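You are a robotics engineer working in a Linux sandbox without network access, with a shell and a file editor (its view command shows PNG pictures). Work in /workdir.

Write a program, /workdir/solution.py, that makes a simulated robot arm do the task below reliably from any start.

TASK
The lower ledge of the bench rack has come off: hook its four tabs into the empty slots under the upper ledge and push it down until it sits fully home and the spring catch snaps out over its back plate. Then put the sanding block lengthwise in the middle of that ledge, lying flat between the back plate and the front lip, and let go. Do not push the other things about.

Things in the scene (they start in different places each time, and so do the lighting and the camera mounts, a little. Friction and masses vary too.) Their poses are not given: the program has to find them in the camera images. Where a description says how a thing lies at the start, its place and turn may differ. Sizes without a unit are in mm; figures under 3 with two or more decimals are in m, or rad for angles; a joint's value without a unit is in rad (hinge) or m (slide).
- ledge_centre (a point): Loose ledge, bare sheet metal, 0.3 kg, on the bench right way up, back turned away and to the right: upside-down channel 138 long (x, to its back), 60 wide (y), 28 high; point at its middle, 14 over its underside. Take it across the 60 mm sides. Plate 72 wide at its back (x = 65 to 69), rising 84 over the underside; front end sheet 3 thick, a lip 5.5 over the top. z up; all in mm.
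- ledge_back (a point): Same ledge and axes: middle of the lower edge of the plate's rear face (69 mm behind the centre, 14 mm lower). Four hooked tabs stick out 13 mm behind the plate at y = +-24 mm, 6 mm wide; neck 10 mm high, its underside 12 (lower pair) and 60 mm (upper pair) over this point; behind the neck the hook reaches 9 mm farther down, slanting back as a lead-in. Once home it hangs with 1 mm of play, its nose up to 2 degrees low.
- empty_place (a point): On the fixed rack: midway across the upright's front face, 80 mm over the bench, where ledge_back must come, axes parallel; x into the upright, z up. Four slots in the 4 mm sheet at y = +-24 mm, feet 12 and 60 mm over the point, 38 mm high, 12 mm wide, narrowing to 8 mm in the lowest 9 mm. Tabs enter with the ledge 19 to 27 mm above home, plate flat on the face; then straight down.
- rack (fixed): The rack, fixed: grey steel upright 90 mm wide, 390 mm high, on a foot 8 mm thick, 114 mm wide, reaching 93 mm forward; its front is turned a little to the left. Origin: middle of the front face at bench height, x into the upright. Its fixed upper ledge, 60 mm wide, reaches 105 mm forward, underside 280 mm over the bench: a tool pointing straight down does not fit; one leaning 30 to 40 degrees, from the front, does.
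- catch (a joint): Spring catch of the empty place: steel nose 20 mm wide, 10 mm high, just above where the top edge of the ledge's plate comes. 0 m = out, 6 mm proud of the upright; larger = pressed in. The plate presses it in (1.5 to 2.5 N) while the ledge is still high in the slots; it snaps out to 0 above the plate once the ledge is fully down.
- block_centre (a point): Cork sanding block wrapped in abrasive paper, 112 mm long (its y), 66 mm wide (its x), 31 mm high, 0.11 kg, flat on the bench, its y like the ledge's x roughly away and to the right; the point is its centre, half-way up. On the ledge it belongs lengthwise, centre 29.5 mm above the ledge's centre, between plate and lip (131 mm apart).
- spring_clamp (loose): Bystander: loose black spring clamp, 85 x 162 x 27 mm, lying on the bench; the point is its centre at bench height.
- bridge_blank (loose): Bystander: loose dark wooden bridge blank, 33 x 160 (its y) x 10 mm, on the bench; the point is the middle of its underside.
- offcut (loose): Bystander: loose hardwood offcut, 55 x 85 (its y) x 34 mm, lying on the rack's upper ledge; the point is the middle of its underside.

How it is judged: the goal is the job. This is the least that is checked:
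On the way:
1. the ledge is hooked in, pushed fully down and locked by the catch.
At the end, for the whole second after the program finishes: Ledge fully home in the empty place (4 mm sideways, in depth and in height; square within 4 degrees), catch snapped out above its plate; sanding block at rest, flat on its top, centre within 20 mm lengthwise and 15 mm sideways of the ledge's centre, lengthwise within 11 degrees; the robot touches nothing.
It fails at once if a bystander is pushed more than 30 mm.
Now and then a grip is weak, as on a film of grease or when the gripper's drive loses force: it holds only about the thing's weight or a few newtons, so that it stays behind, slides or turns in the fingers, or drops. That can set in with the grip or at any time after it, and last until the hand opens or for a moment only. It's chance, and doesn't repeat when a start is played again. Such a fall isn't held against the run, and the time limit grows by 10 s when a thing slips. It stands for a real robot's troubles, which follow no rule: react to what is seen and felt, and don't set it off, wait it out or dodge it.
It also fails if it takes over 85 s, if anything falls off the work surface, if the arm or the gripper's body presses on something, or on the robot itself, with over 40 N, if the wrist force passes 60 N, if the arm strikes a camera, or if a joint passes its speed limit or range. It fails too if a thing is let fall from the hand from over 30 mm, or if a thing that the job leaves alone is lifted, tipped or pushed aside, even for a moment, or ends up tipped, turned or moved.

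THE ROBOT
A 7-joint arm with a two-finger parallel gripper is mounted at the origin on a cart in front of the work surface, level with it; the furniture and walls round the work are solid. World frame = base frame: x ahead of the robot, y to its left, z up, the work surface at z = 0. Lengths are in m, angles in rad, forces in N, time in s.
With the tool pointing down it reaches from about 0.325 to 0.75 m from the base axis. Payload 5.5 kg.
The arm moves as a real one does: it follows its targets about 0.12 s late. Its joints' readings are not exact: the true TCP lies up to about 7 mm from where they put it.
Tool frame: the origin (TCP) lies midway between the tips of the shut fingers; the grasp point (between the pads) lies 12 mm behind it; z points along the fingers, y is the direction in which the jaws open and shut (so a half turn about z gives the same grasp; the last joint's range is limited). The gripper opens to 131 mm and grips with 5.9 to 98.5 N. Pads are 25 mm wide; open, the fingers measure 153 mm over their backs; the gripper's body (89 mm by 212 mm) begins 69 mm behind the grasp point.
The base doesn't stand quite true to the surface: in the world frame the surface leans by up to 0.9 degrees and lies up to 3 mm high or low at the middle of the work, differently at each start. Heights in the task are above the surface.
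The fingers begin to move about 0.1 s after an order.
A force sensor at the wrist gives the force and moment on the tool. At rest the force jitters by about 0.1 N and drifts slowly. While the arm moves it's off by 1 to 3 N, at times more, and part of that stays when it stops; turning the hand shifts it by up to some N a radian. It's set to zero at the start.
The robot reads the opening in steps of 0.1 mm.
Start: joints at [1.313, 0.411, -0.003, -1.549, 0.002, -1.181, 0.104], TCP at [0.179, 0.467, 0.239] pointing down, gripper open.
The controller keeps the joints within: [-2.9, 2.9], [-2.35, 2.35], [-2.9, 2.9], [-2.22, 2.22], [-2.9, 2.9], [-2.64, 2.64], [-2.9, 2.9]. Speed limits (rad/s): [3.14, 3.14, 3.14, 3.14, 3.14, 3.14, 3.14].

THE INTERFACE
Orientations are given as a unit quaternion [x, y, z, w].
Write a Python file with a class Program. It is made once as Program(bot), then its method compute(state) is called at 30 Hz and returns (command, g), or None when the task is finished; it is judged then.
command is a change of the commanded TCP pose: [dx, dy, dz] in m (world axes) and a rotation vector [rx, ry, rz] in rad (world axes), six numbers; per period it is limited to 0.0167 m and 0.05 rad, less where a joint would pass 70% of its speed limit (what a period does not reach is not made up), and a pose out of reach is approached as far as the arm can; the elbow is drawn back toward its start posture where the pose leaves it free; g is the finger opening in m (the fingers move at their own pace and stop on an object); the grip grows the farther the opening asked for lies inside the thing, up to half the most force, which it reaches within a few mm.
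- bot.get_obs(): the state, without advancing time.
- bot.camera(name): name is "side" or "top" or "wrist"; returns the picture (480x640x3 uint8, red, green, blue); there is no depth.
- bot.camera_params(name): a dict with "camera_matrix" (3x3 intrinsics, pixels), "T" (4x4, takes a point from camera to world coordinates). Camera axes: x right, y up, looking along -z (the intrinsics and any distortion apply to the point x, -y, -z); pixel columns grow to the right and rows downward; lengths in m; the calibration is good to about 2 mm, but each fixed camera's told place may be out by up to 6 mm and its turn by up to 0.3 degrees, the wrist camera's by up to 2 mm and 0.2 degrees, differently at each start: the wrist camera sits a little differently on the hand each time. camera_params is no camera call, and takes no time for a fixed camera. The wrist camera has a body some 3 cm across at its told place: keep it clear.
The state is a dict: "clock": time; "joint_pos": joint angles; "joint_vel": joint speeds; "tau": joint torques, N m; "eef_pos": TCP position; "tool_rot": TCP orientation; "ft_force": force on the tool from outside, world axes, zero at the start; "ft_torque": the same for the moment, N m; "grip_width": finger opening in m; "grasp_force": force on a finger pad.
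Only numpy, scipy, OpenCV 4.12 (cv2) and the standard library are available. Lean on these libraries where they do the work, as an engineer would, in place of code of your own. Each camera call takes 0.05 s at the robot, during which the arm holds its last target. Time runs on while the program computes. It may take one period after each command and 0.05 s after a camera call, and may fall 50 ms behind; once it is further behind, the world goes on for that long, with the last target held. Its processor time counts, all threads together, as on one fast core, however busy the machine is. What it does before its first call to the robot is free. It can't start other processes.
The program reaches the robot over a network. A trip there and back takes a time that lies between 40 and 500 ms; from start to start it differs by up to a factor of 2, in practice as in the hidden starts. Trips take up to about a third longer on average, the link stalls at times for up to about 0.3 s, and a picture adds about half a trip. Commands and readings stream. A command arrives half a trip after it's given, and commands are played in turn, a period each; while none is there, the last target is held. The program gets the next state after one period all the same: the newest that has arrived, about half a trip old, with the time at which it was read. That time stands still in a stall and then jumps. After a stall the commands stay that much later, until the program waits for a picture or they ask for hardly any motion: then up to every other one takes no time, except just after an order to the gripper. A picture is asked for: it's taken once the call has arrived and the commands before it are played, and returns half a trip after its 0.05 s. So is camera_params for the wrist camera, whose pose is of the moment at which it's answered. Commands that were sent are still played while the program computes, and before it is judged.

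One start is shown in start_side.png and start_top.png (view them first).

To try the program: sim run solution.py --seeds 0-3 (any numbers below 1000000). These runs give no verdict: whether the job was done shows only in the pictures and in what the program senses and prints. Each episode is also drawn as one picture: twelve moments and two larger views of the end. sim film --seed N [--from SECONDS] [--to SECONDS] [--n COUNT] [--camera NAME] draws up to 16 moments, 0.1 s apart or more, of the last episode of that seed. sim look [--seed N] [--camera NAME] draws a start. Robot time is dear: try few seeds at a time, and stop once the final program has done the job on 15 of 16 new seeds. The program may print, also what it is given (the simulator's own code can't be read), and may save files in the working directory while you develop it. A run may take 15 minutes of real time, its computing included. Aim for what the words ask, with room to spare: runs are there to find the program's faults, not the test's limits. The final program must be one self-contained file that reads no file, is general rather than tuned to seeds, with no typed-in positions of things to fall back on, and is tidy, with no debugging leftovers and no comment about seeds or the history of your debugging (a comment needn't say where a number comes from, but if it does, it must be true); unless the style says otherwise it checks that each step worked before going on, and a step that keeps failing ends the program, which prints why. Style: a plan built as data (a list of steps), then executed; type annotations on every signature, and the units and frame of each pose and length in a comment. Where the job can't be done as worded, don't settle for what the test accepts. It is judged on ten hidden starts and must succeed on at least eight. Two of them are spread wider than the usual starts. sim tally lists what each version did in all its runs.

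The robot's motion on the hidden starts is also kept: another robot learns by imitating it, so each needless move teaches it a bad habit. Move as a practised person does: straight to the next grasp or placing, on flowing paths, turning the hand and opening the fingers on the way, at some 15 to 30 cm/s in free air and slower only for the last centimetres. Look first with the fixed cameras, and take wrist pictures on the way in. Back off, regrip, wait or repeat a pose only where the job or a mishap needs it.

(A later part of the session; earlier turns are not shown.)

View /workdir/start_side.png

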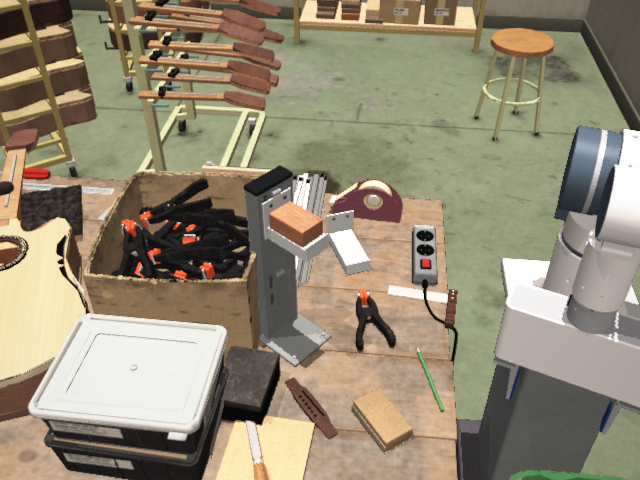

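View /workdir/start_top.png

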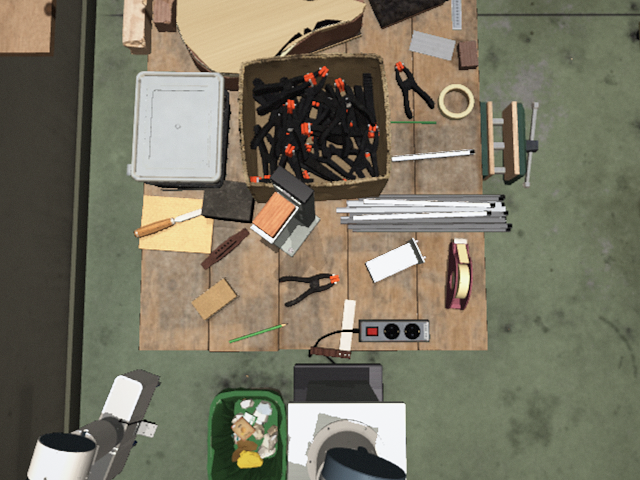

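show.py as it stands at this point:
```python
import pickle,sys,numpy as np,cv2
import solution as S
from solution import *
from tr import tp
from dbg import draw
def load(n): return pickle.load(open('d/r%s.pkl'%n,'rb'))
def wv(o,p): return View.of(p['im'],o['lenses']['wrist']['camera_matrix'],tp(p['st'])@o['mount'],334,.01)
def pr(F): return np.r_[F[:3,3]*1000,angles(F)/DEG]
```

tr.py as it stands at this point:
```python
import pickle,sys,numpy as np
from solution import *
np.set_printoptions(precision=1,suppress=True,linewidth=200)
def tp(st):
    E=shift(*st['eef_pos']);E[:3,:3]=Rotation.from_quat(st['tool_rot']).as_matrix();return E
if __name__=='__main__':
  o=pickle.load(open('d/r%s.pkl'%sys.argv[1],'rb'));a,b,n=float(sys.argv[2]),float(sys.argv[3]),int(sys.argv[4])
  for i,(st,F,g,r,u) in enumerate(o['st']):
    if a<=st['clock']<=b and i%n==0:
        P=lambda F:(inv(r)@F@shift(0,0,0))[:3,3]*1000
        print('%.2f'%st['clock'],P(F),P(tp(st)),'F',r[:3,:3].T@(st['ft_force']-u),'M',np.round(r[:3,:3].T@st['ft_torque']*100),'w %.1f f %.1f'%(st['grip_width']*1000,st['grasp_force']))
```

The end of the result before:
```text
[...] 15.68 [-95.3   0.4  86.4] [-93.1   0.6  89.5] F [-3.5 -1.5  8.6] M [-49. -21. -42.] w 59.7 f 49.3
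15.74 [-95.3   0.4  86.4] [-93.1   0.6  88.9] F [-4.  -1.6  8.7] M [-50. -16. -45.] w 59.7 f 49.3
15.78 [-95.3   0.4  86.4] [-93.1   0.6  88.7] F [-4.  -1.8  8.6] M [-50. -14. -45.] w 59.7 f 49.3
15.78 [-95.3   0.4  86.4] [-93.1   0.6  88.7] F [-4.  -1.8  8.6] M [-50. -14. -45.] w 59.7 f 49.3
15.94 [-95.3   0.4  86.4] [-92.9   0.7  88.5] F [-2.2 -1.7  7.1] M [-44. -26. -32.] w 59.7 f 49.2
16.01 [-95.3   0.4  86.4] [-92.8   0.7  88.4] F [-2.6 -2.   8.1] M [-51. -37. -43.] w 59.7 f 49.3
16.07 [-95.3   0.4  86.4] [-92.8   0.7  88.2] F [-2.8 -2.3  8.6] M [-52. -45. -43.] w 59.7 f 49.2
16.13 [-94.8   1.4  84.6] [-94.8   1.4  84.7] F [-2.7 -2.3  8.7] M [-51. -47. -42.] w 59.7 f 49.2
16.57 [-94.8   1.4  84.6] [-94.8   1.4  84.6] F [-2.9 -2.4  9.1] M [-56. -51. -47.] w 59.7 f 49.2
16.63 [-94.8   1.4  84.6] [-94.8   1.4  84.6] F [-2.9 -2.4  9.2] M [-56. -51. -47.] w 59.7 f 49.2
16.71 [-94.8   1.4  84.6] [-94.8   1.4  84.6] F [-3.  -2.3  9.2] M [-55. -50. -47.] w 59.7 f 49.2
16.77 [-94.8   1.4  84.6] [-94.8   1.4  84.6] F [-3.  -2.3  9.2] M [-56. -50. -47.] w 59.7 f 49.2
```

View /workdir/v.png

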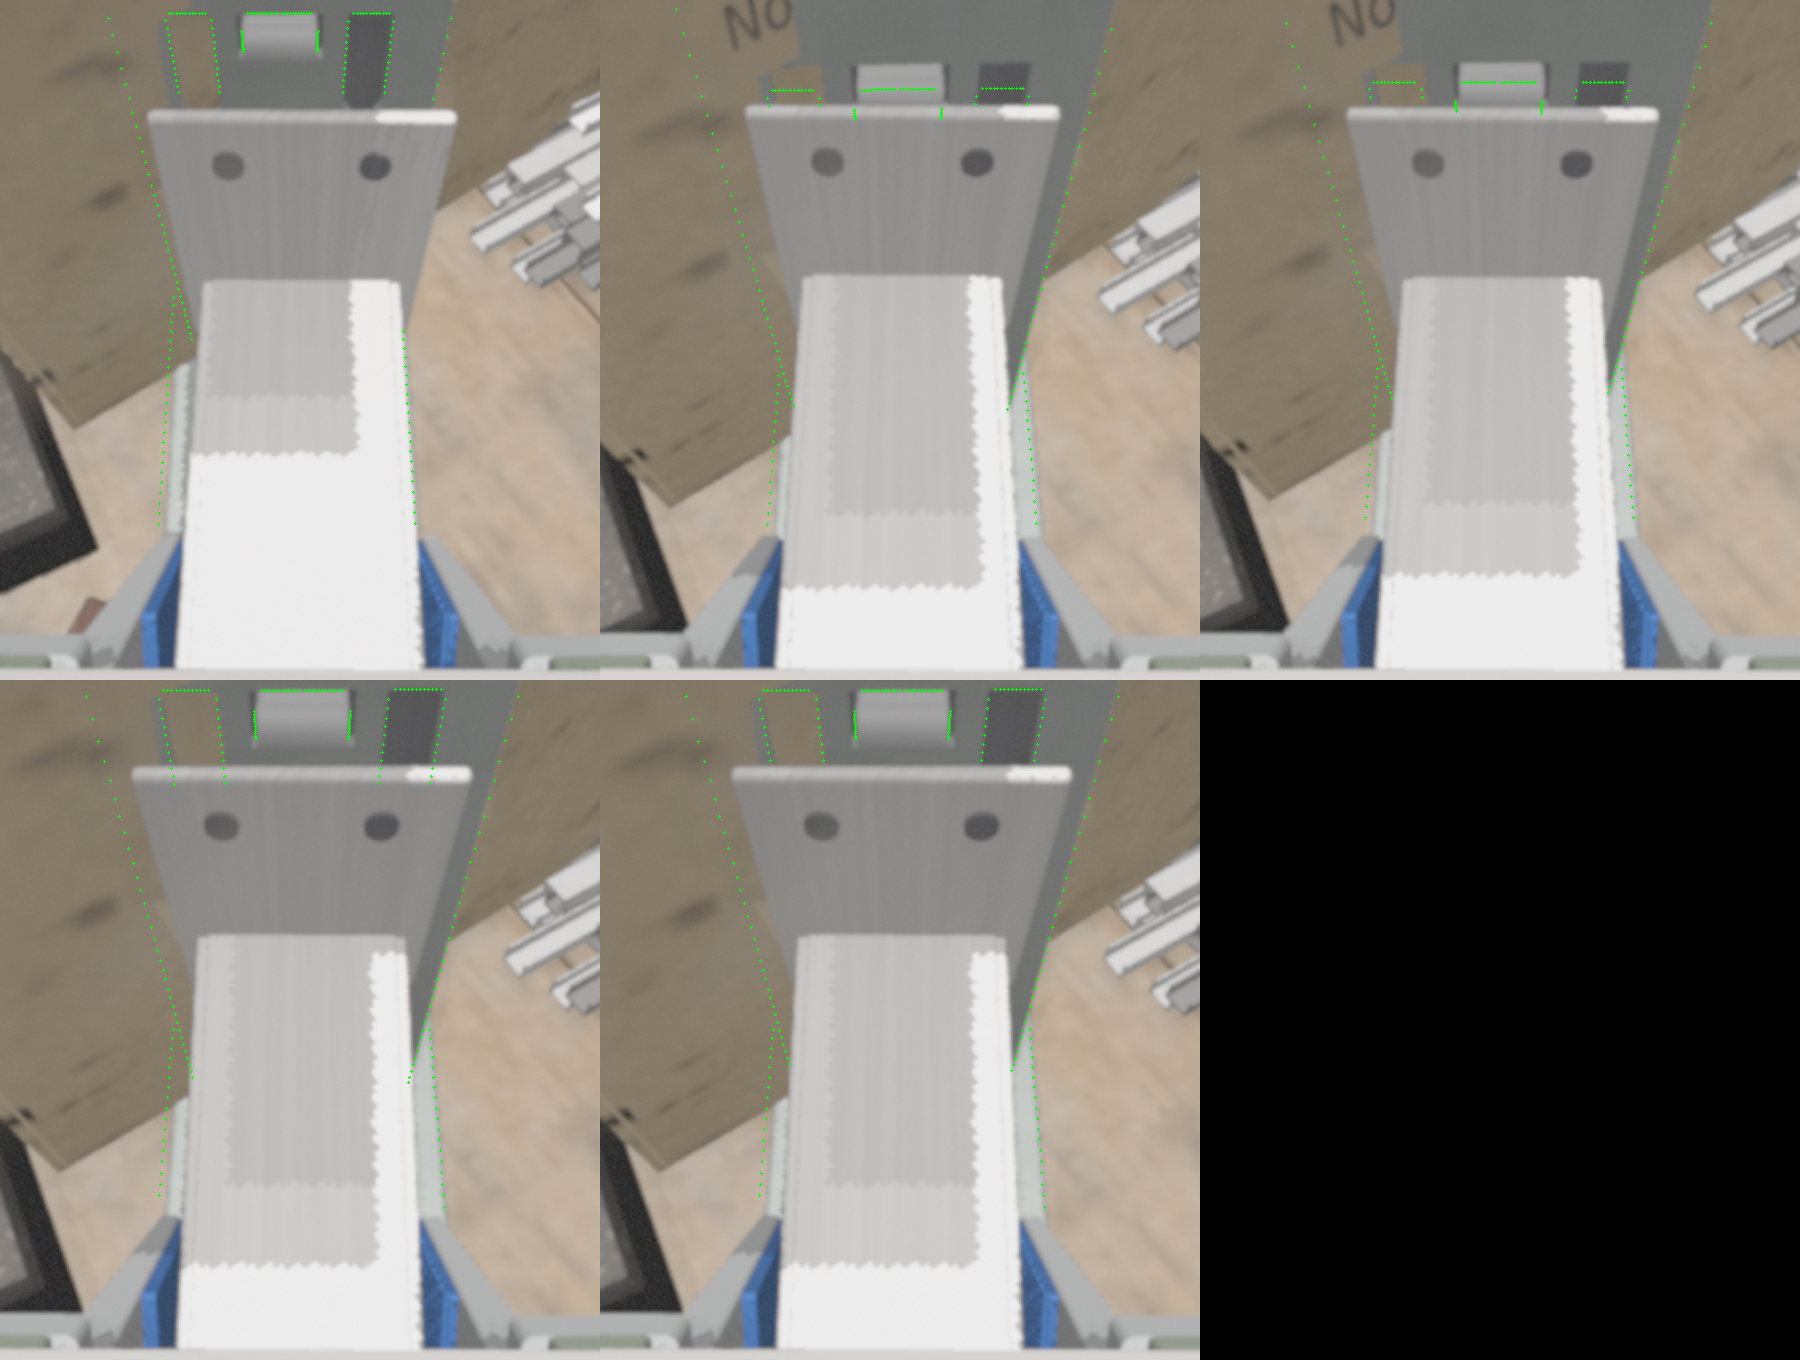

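```bash
cd /workdir && cat > ev7.py <<'E'
from show import *
import glob
np.set_printoptions(precision=1,linewidth=220,suppress=True);ims=[];rows=[]
for f in sorted(glob.glob('d/r*.pkl')):
    o=load(f[3:-4]);W=[p for p in o['pics'] if p['cam']=='wrist'];r0=W[0]['rack']
    tab=apply(r0,np.array([[.013,.027,.17]]))[0]*1e3
    s=''
    for i,(st,F,g,r,u) in enumerate(o['st']):
        if r is None: continue
        P=(inv(r)@tp(st))[:3,3];Fr=r[:3,:3].T@(st['ft_force']-u)
        if abs(P[1])<.02 and P[2]>.1 and Fr[0]<-8 and g<.05:
            G=np.array([r[:3,:3].T@(q[0]['ft_force']-u) for q in o['st'][i:i+64:8]]);s='Fx %s Fy %s'%(G[:,0],G[:,1]);break
    rows.append((tab[0],'%-14s rack %s tab %s %s'%(f,pr(r0)[[0,1,3]],tab[:2],s)))
for r in sorted(rows): print(r[1])
o=load('97432');p=o['pics'];
cv2.imwrite('v.png',np.hstack([cv2.resize(p[0]['im'][100:260,200:400,::-1],None,fx=4,fy=4,interpolation=cv2.INTER_CUBIC),cv2.resize(p[1]['im'][140:300+0,170:370,::-1],None,fx=4,fy=4,interpolation=cv2.INTER_CUBIC)]))
E
python ev7.py
```

View /workdir/v.png

```text
d/r37720.pkl   rack [633.4 150.2 -25.9] tab [655.4 165.9] Fx [ -8.6 -24.4  -9.5  -6.8  -5.5  -5.9 -13.   -1.7] Fy [-0.7  0.6  1.9  1.7  0.8  0.6  0.1 -0.5]
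d/r74181.pkl   rack [633.1 119.6 -38.5] tab [659.6 131.8] Fx [-8.3 -8.2 -8.  -7.  -6.3 -5.6 -3.7  1.5] Fy [-0.4  0.7 -0.6 -0.6 -0.2 -0.2 -0.1  2.7]
d/r4617.pkl    rack [646.4 135.1 -32.1] tab [669.7 150.4] Fx [ -8.6 -15.3 -14.9 -11.   -7.3  -7.7 -11.7  -1.2] Fy [-0.2  1.2  0.7  1.1  2.5  3.2  3.5  5.5]
d/r68632.pkl   rack [650.4 126.3 -28.4] tab [676.1 143.8] Fx [ -8.8 -12.5 -18.6 -15.3  -8.4  -2.4  -0.5   2.4] Fy [-1.  -1.1 -5.1 -2.8 -0.7  0.5  1.6  4.2]
d/r72005.pkl   rack [654.5 151.6 -28.2] tab [678.6 167.9] Fx [ -9.4 -10.   -9.8  -7.4  -6.8 -10.8  -1.6  -0.1] Fy [-0.1  2.1  0.9  0.4  0.6  0.3  2.5 -0.5]
d/r70734.pkl   rack [659.  156.7 -25.5] tab [679.9 174.8] Fx [ -8.2 -17.7  -9.2  -6.5  -5.4  -5.   -8.1   7.9] Fy [-0.7  0.   0.9  0.4 -0.5 -0.   0.  -0.7]
d/r63060.pkl   rack [656.9 156.5 -25.2] tab [682.4 173.6] Fx [ -9.7 -12.6  -9.   -3.6  -2.2  -0.5  -0.2  -2. ] Fy [-0.5 -0.6 -2.2  0.  -0.3 -0.4 -0.3  0.6]
d/r23556.pkl   rack [659.1 157.4 -32.5] tab [683.4 170.4] Fx [ -8.7 -12.8  -8.3  -6.9  -5.9  -2.7  -0.5   3.3] Fy [-0.3 -0.6 -0.5  0.3  0.3  0.7  0.7  2.3]
d/r85548.pkl   rack [658.7 137.3 -31.7] tab [683.9 151.2] Fx [-10.2 -10.3  -9.4  -8.1 -12.5  -0.5  -0.7  -2.1] Fy [0.1 2.1 0.4 1.6 2.  5.1 5.4 4.3]
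d/r10476.pkl   rack [658.9 147.3 -28.1] tab [685.2 165.4] Fx [ -8.2 -13.5 -11.9  -8.5  -7.   -6.1  -5.   -0.1] Fy [-0.5 -1.  -1.   0.2  0.2  0.1 -0.1  2. ]
d/r22039.pkl   rack [661.5 129.7 -37.2] tab [689.4 142.2] Fx [-9.  -7.7 -9.1 -7.9 -4.5  5.7  3.2 -0.5] Fy [ 3.2  2.9  0.8 -0.   1.1  5.6  5.5  1.4]
d/r49010.pkl   rack [662.7 110.4 -36. ] tab [690.5 124.8] Fx [-9.4 -9.1 -5.5 -2.4 -2.2 -2.5 -4.  -6.8] Fy [-1.3  0.5 -0.1 -0.3 -0.1  0.1 -0.2 -0.5]
d/r28937.pkl   rack [663.7 144.1 -41.3] tab [693.  155.9] Fx [-8.7 -8.8 -8.7 -4.7 -3.  -2.5 -2.1 -2.6] Fy [-1.5 -1.8 -3.6 -1.5  0.1  0.2  0.6  0.3]
d/r2043.pkl    rack [677.7 129.4 -32.4] tab [700.4 145.9] Fx [-8.4 -7.7 -6.9 -5.4 -2.1  4.3  3.9 -1.6] Fy [-2.  -1.  -1.5 -0.9  0.1 -0.7 -0.8  3.6]
d/r97432.pkl   rack [681.7 142.5 -32.9] tab [706.9 156.2] Fx [ -9.3 -12.3 -12.3 -11.7  -8.8  -7.8  -7.1   0. ] Fy [-3.3 -5.5 -7.8 -6.7 -5.3 -4.2 -4.1 -0.8]
```

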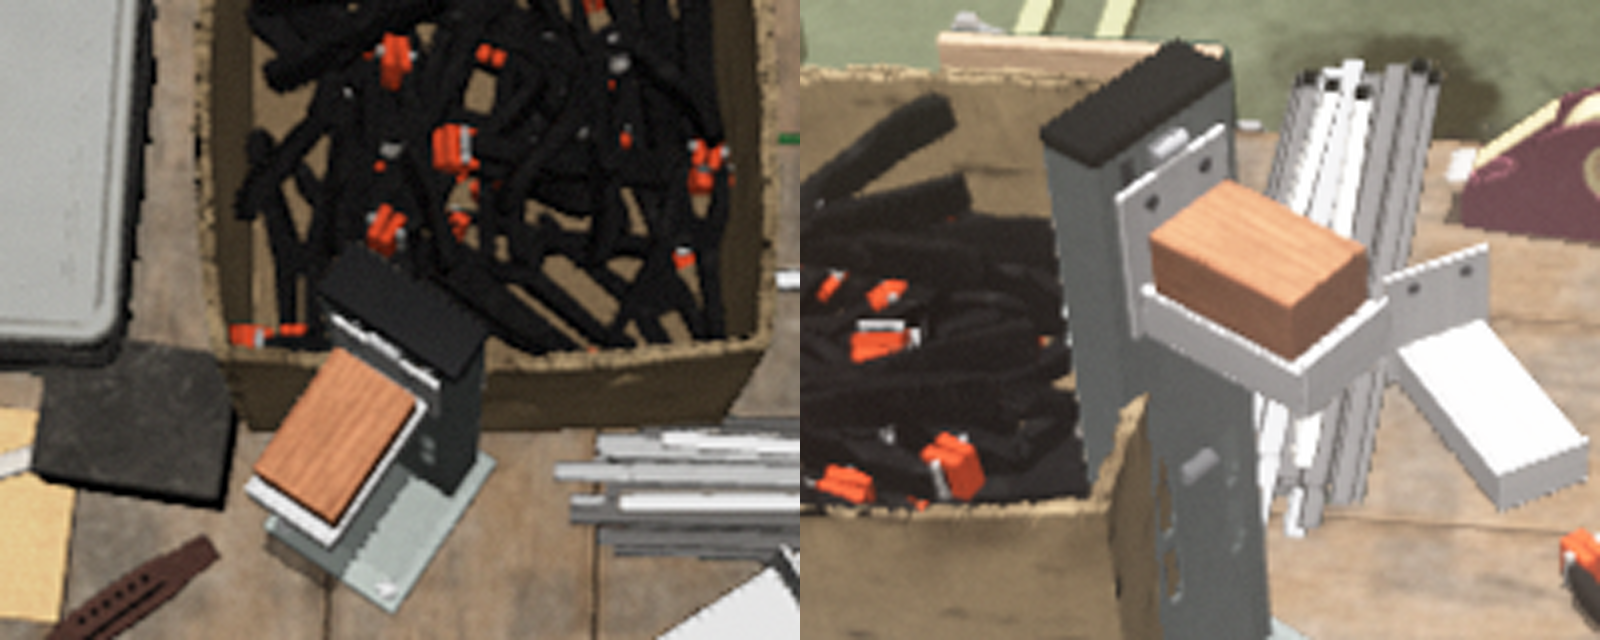

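```bash
cd /workdir && cat > ev8.py <<'E'
from show import *
import glob
np.set_printoptions(precision=1,linewidth=220,suppress=True)
for f in sorted(glob.glob('d/r*.pkl')):
    o=load(f[3:-4])
    for i,(st,F,g,r,u) in enumerate(o['st']):
        if r is None: continue
        P=(inv(r)@tp(st))[:3,3];Fr=r[:3,:3].T@(st['ft_force']-u)
        if abs(P[1])<.02 and P[2]>.1 and Fr[0]<-5 and g<.05:
            S=o['st'][i-6:i+10:2];X=np.array([(inv(r)@tp(q[0]))[0,3]*1e3 for q in S]);G=np.array([r[:3,:3].T@(q[0]['ft_force']-u) for q in S])
            print('%-14s'%f,X-X[3],G[:,0],G[:,1]);break
E
python ev8.py; python tr.py 74181 10.2 13 3 | cut -c1-130;echo; python tr.py 70734 10.2 12.4 3 | cut -c1-130
```

```text
d/r10476.pkl   [-1.5 -0.7 -0.2  0.   0.1  0.1  0.1  0.2] [ -2.1  -2.1  -3.3  -5.8  -9.1 -12.5 -15.1 -13.7] [ 0.3  0.1  0.  -0.2 -0.7 -1.  -1.2 -1.4]
d/r2043.pkl    [-2.3 -1.2 -0.5  0.   0.4  0.7  1.   1.1] [ -1.8  -2.1  -3.7  -5.8  -7.7  -9.2 -10.7 -11.4] [-0.   0.1 -0.7 -1.3 -1.8 -2.1 -2.7 -2.4]
d/r22039.pkl   [-1.7 -1.  -0.6  0.   0.1  0.2  0.3  0.3] [ -2.5  -3.1  -3.4  -5.7  -8.   -9.4 -10.9 -10.1] [2.7 3.  2.9 3.4 3.3 3.  2.4 3.4]
d/r23556.pkl   [-0.8 -0.8 -0.8  0.  -0.   0.   0.   0. ] [ -2.3  -2.3  -2.3  -5.5  -6.1  -7.2 -10.3 -10.7] [-0.4 -0.4 -0.4 -0.3 -0.1 -0.4 -0.1 -0.4]
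d/r28937.pkl   [-0.9 -0.4 -0.2  0.   0.2  0.4  0.5  0.6] [-2.3 -2.6 -4.  -5.1 -6.6 -7.9 -9.3 -8.3] [ 0.5  0.1 -0.1 -0.4 -0.7 -1.3 -1.6 -1.6]
d/r37720.pkl   [-2.3 -1.5 -0.7  0.   0.2  0.3  0.3  0.3] [ -2.2  -2.3  -2.6  -5.6 -14.5 -21.8 -28.6 -30.7] [-0.5 -0.7 -0.3 -0.4 -0.7 -1.2 -1.1 -0.3]
d/r4617.pkl    [-1.  -0.6 -0.2  0.   0.   0.   0.1  0.1] [ -2.7  -2.8  -2.8  -5.9  -8.6 -10.5 -12.7 -14. ] [ 0.1  0.1  0.4  0.1 -0.2 -0.3 -0.5 -0.4]
d/r49010.pkl   [-1.2 -0.6 -0.1  0.   0.2  0.3  0.3  0.3] [ -2.2  -2.4  -4.1  -5.3  -7.6 -10.6 -12.6 -10.4] [ 0.2  0.3 -0.1 -0.6 -1.  -1.7 -1.8 -0.7]
d/r63060.pkl   [-1.1 -0.5 -0.2  0.   0.3  0.3  0.6  0.7] [ -2.2  -2.2  -4.5  -5.4  -9.7 -12.  -12.8 -11.1] [-0.1  0.1 -0.  -0.4 -0.5 -1.1 -0.9 -1.3]
d/r68632.pkl   [-1.  -0.5 -0.1  0.   0.   0.   0.1  0. ] [ -2.6  -2.6  -2.8  -5.6  -8.8 -10.4 -12.8 -11.4] [-0.1  0.  -0.4 -0.8 -1.  -1.1 -1.4 -1.2]
d/r70734.pkl   [-1.5 -0.7 -0.1  0.   0.1  0.1  0.1  0.2] [ -1.9  -1.7  -1.8  -5.7  -8.9 -12.  -14.8 -17.1] [-0.  -0.4 -0.4 -0.6 -1.  -0.8 -1.  -1.2]
d/r72005.pkl   [-1.5 -1.  -0.5  0.  -0.   0.   0.1  0.1] [ -2.5  -2.6  -2.6  -5.5  -7.2 -10.2 -12.9 -14.2] [ 0.2  0.1  0.1  0.6 -0.3 -0.2 -0.4  0.8]
d/r74181.pkl   [-2.1 -1.4 -0.6  0.   0.2  0.4  0.6  0.8] [-2.7 -2.8 -3.1 -5.3 -6.9 -8.3 -9.2 -9.4] [-0.5  0.  -0.3 -0.3 -0.1 -0.4 -0.5  0.2]
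d/r85548.pkl   [-1.5 -0.8 -0.3  0.   0.   0.1  0.1  0.1] [ -2.4  -2.5  -2.5  -6.4 -10.2 -13.1 -16.2 -11.6] [-0.1  0.1  0.3  0.   0.1  0.   0.7  1.5]
d/r97432.pkl   [-1.5 -0.9 -0.5  0.   0.3  0.5  0.8  0.9] [ -1.   -2.3  -4.2  -5.6  -9.3 -12.2 -14.  -12.3] [-0.5 -1.1 -1.8 -2.5 -3.3 -3.8 -4.6 -5.3]
10.21 [-87.2   1.6 114.7] [-90.3   2.1 114.7] F [-3.1 -0.3 -0. ] M [  2. 161.  -1.] w 60.1 f 48.7
10.32 [-89.7   1.6 114.7] [-89.7   1.8 114.8] F [-6.1 -0.2 -0.8] M [  2. 220. -12.] w 60.1 f 48.7
10.42 [-89.7   1.6 114.4] [-89.3   1.8 114.8] F [-8.3 -0.4 -1.2] M [  0. 255. -18.] w 60.1 f 48.6
10.52 [-89.7   1.6 112.6] [-89.    1.9 114.7] F [-10.   -0.6  -1.4] M [ -4. 282. -27.] w 60.1 f 48.6
10.62 [-89.7   1.6 109.7] [-89.    1.8 114.7] F [-8.9  0.5 -1.1] M [ 12. 258.   1.] w 60.1 f 48.7
10.72 [-89.7   1.6 106.8] [-89.    1.8 114.8] F [-7.9  0.7 -0.4] M [ 14. 230.   6.] w 60.1 f 48.7
10.82 [-89.7   1.6 104.2] [-88.7   1.8 113.5] F [-9.3 -0.9  1.5] M [ -5. 221. -12.] w 60.1 f 48.7
10.92 [-89.7   1.6 102.6] [-88.7   2.2 110.9] F [-8.  -0.7  1.3] M [ -6. 208. -12.] w 60.1 f 48.7
11.02 [-89.7   1.6 101.4] [-88.7   2.8 108. ] F [-7.6 -0.5  1.3] M [ -5. 203. -16.] w 60.1 f 48.7
11.12 [-89.7   1.6 100.2] [-88.6   3.1 105.6] F [-7.  -0.5  1. ] M [ -5. 194. -17.] w 60.1 f 48.7
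11.22 [-89.7   1.6  99. ] [-88.6   3.3 104.1] F [-7.  -0.6  1.1] M [ -7. 190. -19.] w 60.1 f 48.7
11.32 [-89.7   1.6  97.8] [-88.6   3.5 103. ] F [-6.7 -0.3  1.3] M [ -7. 186. -19.] w 60.1 f 48.7
11.42 [-89.7   1.6  96.6] [-88.6   3.7 102. ] F [-6.7 -0.2  1.2] M [ -6. 183. -19.] w 60.1 f 48.7
11.52 [-89.7   1.6  95.4] [-88.6   3.8 100.9] F [-6.2 -0.1  1.1] M [ -1. 179. -14.] w 60.1 f 48.7
11.62 [-89.7   1.6  94.2] [-88.6   3.5  99.6] F [-6.1 -0.1  0.9] M [ -1. 175. -12.] w 60.1 f 48.7
11.72 [-89.7   1.6  93. ] [-88.7   3.3  98.4] F [-5.7 -0.2  0.7] M [ -2. 173. -13.] w 60.1 f 48.7
11.82 [-89.7   1.6  91.8] [-88.7   3.2  97.2] F [-5.5 -0.2  1. ] M [ -1. 170. -11.] w 60.1 f 48.7
11.92 [-89.7   1.6  90.6] [-88.7   2.7  96. ] F [-5.   0.3  0.7] M [  4. 165.  -1.] w 60.1 f 48.7
12.01 [-89.7   1.6  89.4] [-89.2   1.3  94.4] F [-3.7 -0.1 -0.5] M [  1. 176.   0.] w 60.1 f 48.8
12.12 [-89.7   1.6  88.2] [-89.7   0.8  92.9] F [-0.3  1.2 -1.3] M [ 21. 136.  33.] w 60.1 f 48.9
12.22 [-89.7   1.6  87. ] [-89.7   0.7  91.9] F [ 2.4  3.  -2.3] M [ 42. 102.  55.] w 60.1 f 48.9
12.31 [-89.7   1.6  86.1] [-89.6   0.7  91.2] F [1.7 2.8 0.9] M [48. 58. 64.] w 60.1 f 48.9
12.42 [-89.7   1.6  85.9] [-89.6   0.7  89.9] F [3.3 3.8 1.5] M [59. 17. 78.] w 60.1 f 48.9
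12.52 [-89.7   1.6  85.8] [-89.6   0.6  88.7] F [1.  3.8 4.3] M [63. -4. 78.] w 60.1 f 48.9
12.62 [-89.7   1.6  85.8] [-89.4   0.6  88. ] F [1.7 4.5 6.9] M [ 97. -64.  96.] w 60.1 f 48.9
12.72 [-89.7   1.6  87.9] [-89.3   0.6  87.7] F [2.  5.5 8. ] M [123. -92. 122.] w 60.1 f 49.0

10.28 [-87.4   0.3 114.4] [-90.   -0.5 115.2] F [-1.9 -0.4  0.1] M [  3. 145.   8.] w 60.0 f 48.9
10.38 [-86.6   0.3 114.4] [-89.6  -0.4 114.8] F [-5.7 -0.6  1.5] M [ -5. 203. -16.] w 60.0 f 48.9
10.48 [-87.8   0.3 114.3] [-87.7  -0.2 114.1] F [-10.2  -1.1   2.4] M [-14. 274. -36.] w 60.0 f 48.8
10.58 [-87.8   0.3 113. ] [-87.7   0.  113.5] F [-14.8  -1.    3.1] M [-20. 339. -54.] w 60.0 f 48.8
10.68 [-87.8   0.3 110.4] [-87.7   0.2 113. ] F [-17.7   0.    3.8] M [ -8. 385. -48.] w 60.0 f 48.8
10.78 [-87.8   0.3 107.4] [-87.7  -0.  113.5] F [-9.9  2.   0.3] M [ 41. 301.  23.] w 60.0 f 48.9
10.88 [-87.8   0.3 104.6] [-87.6  -1.3 113. ] F [-10.3   1.7   1. ] M [ 33. 285.  14.] w 60.0 f 48.9
10.98 [-87.8   0.3 102.6] [-87.6  -2.4 111. ] F [-9.   0.5  1.8] M [ 13. 256.  -4.] w 60.0 f 48.9
11.08 [-87.8   0.3 101.3] [-87.6  -2.9 108. ] F [-7.9  0.8  2.2] M [ 12. 229.   0.] w 60.0 f 48.9
11.18 [-87.8   0.3 100.1] [-87.6  -2.9 105.1] F [-6.7  0.4  2. ] M [  6. 213.  -2.] w 60.0 f 48.9
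11.28 [-87.8   0.3  98.9] [-87.6  -2.9 102.8] F [-6.   0.2  1.3] M [  8. 201.   0.] w 60.0 f 48.9
11.38 [-87.8   0.3  97.7] [-87.6  -2.9 101.4] F [-6.1 -0.1  1.3] M [  2. 197.  -8.] w 60.0 f 48.9
11.48 [-87.8   0.3  96.5] [-87.6  -2.8 100.3] F [-5.4 -0.5  1.2] M [ -1. 193. -12.] w 60.0 f 48.9
11.58 [-87.8   0.3  95.3] [-87.6  -2.5  99.1] F [-5.4 -0.3  1.5] M [ -2. 187.  -9.] w 60.0 f 48.9
11.68 [-87.8   0.3  94.1] [-87.6  -2.1  98. ] F [-5.3 -0.3  1.4] M [  3. 183.  -4.] w 60.0 f 48.9
11.78 [-87.8   0.3  92.9] [-87.6  -1.8  96.8] F [-6.2 -0.2  2.8] M [ -3. 179.  -8.] w 60.0 f 48.9
11.88 [-87.8   0.3  91.7] [-87.7  -1.6  95.8] F [-9.2 -0.5  6.1] M [-18. 169. -28.] w 60.0 f 48.8
11.98 [-87.8   0.3  95.6] [-87.6  -1.3  95. ] F [-11.9  -0.5   9.4] M [-11. 180. -39.] w 59.9 f 48.8
```

```bash
cd /workdir && cat dev.py > ex2.py && cat >> ex2.py <<'E'


def _watch(self): require(np.linalg.norm(self.arm.force) < 54, "x")
Job.watch=_watch
def _push(self):
    arm=self.arm;X,Y,Z=self.rack[:3,:3].T
    yield from arm.hold(8)
    for k in range(120):
        F=arm.force-self.unloaded
        yield shift(*(X*0.08*(32+F@X)/STIFFNESS+Y*np.clip(.03*(F@Y)/STIFFNESS,-3e-5,3e-5)))@arm.target
    arm.bot.camera('wrist')
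    for k in range(200):
        F=arm.force-self.unloaded
        yield shift(*(X*0.08*(30+F@X)/STIFFNESS-Z*min(.00025,0.08*(24-F@Z)/STIFFNESS)))@arm.target
    arm.bot.camera('wrist')
    raise StepFailed('end')
Job.push_home=_push
Job.hooked=lambda s:s.ledge.grip is not None and s.off_home()[0]>-.011 and abs(s.off_home()[1])<.01
MAX_FAILURES=1
E
sim run ex2.py --seeds 201 | tail -12; python tr.py 97432 10.2 23 6 | cut -c1-130
```

```text
       grasp 0.059955 48.91232102991968
    5.6 bring the ledge before the slots
       load [81.1 71.8 63.3 58.4 52.7]
       see the ledge where it was gripped 0.82 [1.1 0.1 0.4 0.  0.2 1.1]
       see the slots 0.61 [ 0.7  2.9 -1.  -0.3 -0.  -0.4]
    8.5 hook the tabs in
       hook [-6.7 -0.7 22.8]
    10.5 push the ledge home
    Could not push the ledge home: end.
    Giving up: the step 'push the ledge home' has failed 1 times.
seed 201 drawn, picture: /workdir/pics/film_46_201.png
1 run
10.30 [-98.9   0.4 114.2] [-101.9    0.4  113. ] F [-0.4  0.4  0. ] M [ -1. 134.  -2.] w 60.0 f 48.9
10.50 [-100.5    0.4  114.2] [-100.5    0.1  114.3] F [-6.9 -3.1 -1.2] M [-48. 255. -53.] w 60.0 f 48.8
10.70 [-93.8   0.4 114.2] [-92.5  -0.4 113.5] F [-12.4  -4.9  -0.7] M [-76. 337. -85.] w 60.0 f 48.8
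10.90 [-92.9   0.3 114.2] [-92.9   0.2 114.3] F [-10.   -6.3  -2. ] M [-105.  330. -132.] w 60.0 f 48.7
11.10 [-91.5   0.1 114.2] [-93.2   0.3 114.7] F [-7.5 -7.3 -1.7] M [-119.  285. -160.] w 60.0 f 48.7
11.30 [-90.2  -0.  114.2] [-92.9   0.3 114.3] F [-11.5  -8.   -1.5] M [-126.  342. -161.] w 60.0 f 48.7
11.50 [-89.1  -0.2 114.2] [-92.6   0.2 113.7] F [-16.5  -8.1  -1. ] M [-133.  412. -162.] w 60.0 f 48.7
11.70 [-88.3  -0.4 114.2] [-92.3   0.  113.2] F [-20.3  -8.5  -0.7] M [-141.  470. -159.] w 60.0 f 48.7
11.90 [-87.7  -0.6 114.2] [-92.1  -0.1 112.9] F [-23.1  -8.5  -0.4] M [-143.  513. -156.] w 60.0 f 48.8
12.09 [-87.2  -0.8 114.2] [-91.7  -0.6 112.7] F [-24.2  -8.6  -0.6] M [-150.  527. -163.] w 60.0 f 48.8
12.30 [-86.8  -0.9 114.2] [-91.4  -1.  112.6] F [-25.   -8.8  -0.6] M [-152.  546. -165.] w 60.0 f 48.8
12.50 [-86.4  -1.1 114.2] [-90.9  -1.6 112.6] F [-24.1  -9.5  -1.2] M [-159.  541. -179.] w 60.0 f 48.8
12.69 [-86.   -1.3 114.2] [-90.5  -2.1 112.4] F [-25.3 -10.   -1. ] M [-165.  558. -184.] w 60.0 f 48.8
12.90 [-85.6  -1.5 114.2] [-90.3  -2.2 112.3] F [-26.9 -10.2  -0.9] M [-170.  584. -186.] w 60.0 f 48.8
13.10 [-85.3  -1.7 114.2] [-90.2  -2.2 112.2] F [-26.2  -9.5  -2. ] M [-181.  599. -192.] w 59.9 f 48.8
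13.29 [-85.   -1.8 114.2] [-90.   -2.3 112. ] F [-27.4  -9.7  -1.6] M [-183.  609. -182.] w 59.9 f 48.8
13.50 [-84.8  -2.  114.2] [-89.9  -2.4 111.9] F [-28.5  -9.7  -1.4] M [-185.  629. -177.] w 59.9 f 48.8
13.70 [-84.6  -2.2 114.2] [-89.8  -2.3 111.8] F [-29.2  -9.7  -1.4] M [-186.  641. -168.] w 59.9 f 48.9
13.90 [-84.5  -2.4 114.2] [-89.8  -2.4 111.8] F [-29.8  -9.5  -1.4] M [-184.  654. -164.] w 59.9 f 48.9
14.09 [-84.4  -2.6 114.2] [-89.8  -2.4 111.7] F [-30.4  -9.4  -1.3] M [-183.  664. -164.] w 59.9 f 48.9
14.30 [-84.3  -2.7 114.2] [-89.8  -2.4 111.7] F [-30.8  -9.2  -1.4] M [-181.  670. -162.] w 59.9 f 48.9
14.49 [-84.2  -2.9 114.2] [-89.8  -2.5 111.6] F [-30.9  -9.   -1.4] M [-180.  675. -160.] w 59.9 f 48.9
14.70 [-84.2  -3.1 114.2] [-89.8  -2.5 111.6] F [-31.2  -8.8  -1.4] M [-178.  679. -156.] w 59.9 f 48.9
15.13 [-84.2  -3.2 113.2] [-89.7  -2.5 111.6] F [-30.9  -8.2  -1.8] M [-176.  683. -141.] w 59.9 f 49.0
15.32 [-84.2  -3.2 111.7] [-89.7  -2.4 111.5] F [-31.   -8.7  -1.2] M [-190.  678. -146.] w 59.9 f 49.0
15.53 [-84.3  -3.2 110.2] [-89.6  -2.3 111.3] F [-31.1  -9.8  -0.2] M [-211.  664. -158.] w 59.9 f 49.0
15.72 [-84.3  -3.2 108.8] [-89.6  -2.  111.2] F [-30.9  -9.8   0.1] M [-230.  656. -170.] w 59.9 f 49.0
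15.93 [-84.4  -3.2 107.4] [-89.5  -1.7 110.9] F [-31.7 -10.2   1.1] M [-241.  663. -171.] w 59.9 f 49.0
16.13 [-84.5  -3.2 106.1] [-89.4  -1.6 110.5] F [-32.1  -9.8   1.9] M [-237.  655. -167.] w 59.9 f 49.1
16.33 [-84.7  -3.2 104.8] [-89.3  -1.2 109.5] F [-33.1 -10.1   4.8] M [-230.  629. -164.] w 59.9 f 49.1
16.53 [-84.9  -3.2 103.7] [-89.2  -0.8 108.5] F [-33.   -9.8   6.4] M [-227.  600. -154.] w 59.7 f 49.2
16.73 [-85.1  -3.2 102.7] [-89.1  -0.5 107.6] F [-32.9  -9.2   7.8] M [-220.  575. -149.] w 59.7 f 49.2
16.93 [-85.2  -3.2 101.8] [-89.   -0.4 106.6] F [-32.2  -9.1   8.4] M [-219.  548. -145.] w 59.7 f 49.2
17.13 [-85.4  -3.2 100.9] [-88.9  -0.4 105.7] F [-32.   -9.    9.4] M [-226.  527. -145.] w 59.7 f 49.2
17.32 [-85.5  -3.2 100.1] [-88.8  -0.5 104.9] F [-31.3  -8.9   9.9] M [-226.  505. -143.] w 59.7 f 49.2
17.53 [-85.5  -3.2  99.2] [-88.7  -0.4 103.9] F [-31.   -8.4   9.8] M [-222.  495. -138.] w 59.7 f 49.3
17.73 [-85.5  -3.2  98.4] [-88.7  -0.4 103.1] F [-29.8  -8.6   9.8] M [-220.  481. -137.] w 59.7 f 49.3
17.93 [-85.5  -3.2  97.5] [-88.7  -0.4 102.2] F [-29.2  -8.5  10.2] M [-218.  462. -137.] w 59.7 f 49.3
18.12 [-85.4  -3.2  96.7] [-88.6  -0.4 101.3] F [-28.9  -8.4  10. ] M [-217.  460. -140.] w 59.7 f 49.3
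18.33 [-85.3  -3.2  95.8] [-88.6  -0.4 100.3] F [-28.2  -8.7   9.5] M [-215.  451. -141.] w 59.7 f 49.3
18.53 [-85.2  -3.2  94.9] [-88.6  -0.4  99.5] F [-28.1  -8.9   9.8] M [-218.  438. -149.] w 59.7 f 49.3
18.73 [-85.1  -3.2  94.1] [-88.6  -0.4  98.5] F [-27.5  -8.8   8.8] M [-214.  445. -153.] w 59.7 f 49.3
18.93 [-84.9  -3.2  93.2] [-88.5  -0.4  97.6] F [-27.6  -9.2   9.5] M [-219.  435. -161.] w 59.7 f 49.3
19.13 [-84.8  -3.2  92.3] [-88.5  -0.3  96.6] F [-26.9  -9.6   9.2] M [-218.  426. -164.] w 59.7 f 49.3
19.32 [-84.6  -3.2  91.4] [-88.4  -0.2  95.7] F [-26.3  -9.8   9.2] M [-214.  419. -170.] w 59.7 f 49.3
19.53 [-84.3  -3.2  90.5] [-88.4  -0.1  94.7] F [-25.6  -9.6   8.9] M [-210.  412. -174.] w 59.7 f 49.3
19.73 [-84.   -3.2  89.6] [-88.3  -0.   93.7] F [-24.8  -9.8   8.3] M [-204.  405. -179.] w 59.9 f 49.3
19.93 [-83.7  -3.2  88.6] [-88.3  -0.   92.7] F [-24.1  -9.6   8.1] M [-202.  397. -184.] w 59.9 f 49.3
20.12 [-83.3  -3.2  87.7] [-88.2   0.   91.6] F [-23.1 -10.2   7.6] M [-200.  385. -189.] w 59.9 f 49.3
20.33 [-82.8  -3.2  86.7] [-88.2   0.1  90.4] F [-21.4  -9.4   7.6] M [-194.  352. -187.] w 59.9 f 49.3
20.52 [-82.3  -3.2  85.7] [-88.    0.1  89.2] F [-21.8  -8.9   7. ] M [-183.  371. -174.] w 59.9 f 49.3
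20.73 [-81.8  -3.2  84.6] [-87.9   0.   87.9] F [-21.9  -8.8   6.7] M [-174.  379. -166.] w 59.9 f 49.3
20.93 [-81.3  -3.2  83.6] [-87.7  -0.   86.5] F [-21.9  -8.5   6.1] M [-164.  384. -156.] w 59.9 f 49.3
21.13 [-80.9  -3.2  82.5] [-87.4  -0.1  85.1] F [-21.9  -8.3   5.8] M [-153.  384. -146.] w 59.9 f 49.3
21.33 [-80.4  -3.2  81.4] [-87.2  -0.2  83.8] F [-21.9  -7.8   6. ] M [-142.  381. -137.] w 59.9 f 49.2
21.53 [-79.9  -3.2  80.3] [-87.   -0.3  82.3] F [-21.3  -7.7   5.8] M [-129.  375. -126.] w 59.9 f 49.2
22.10 [-86.   -1.4  81. ] [-86.2  -0.5  78.9] F [-23.8  -7.2   5.4] M [-123.  423. -112.] w 59.9 f 49.3
22.29 [-88.1  -0.7  81.5] [-86.3  -0.5  78.9] F [-22.9  -6.7   5.7] M [-114.  396. -102.] w 59.7 f 49.2
```

View /workdir/pics/film_46_201.png

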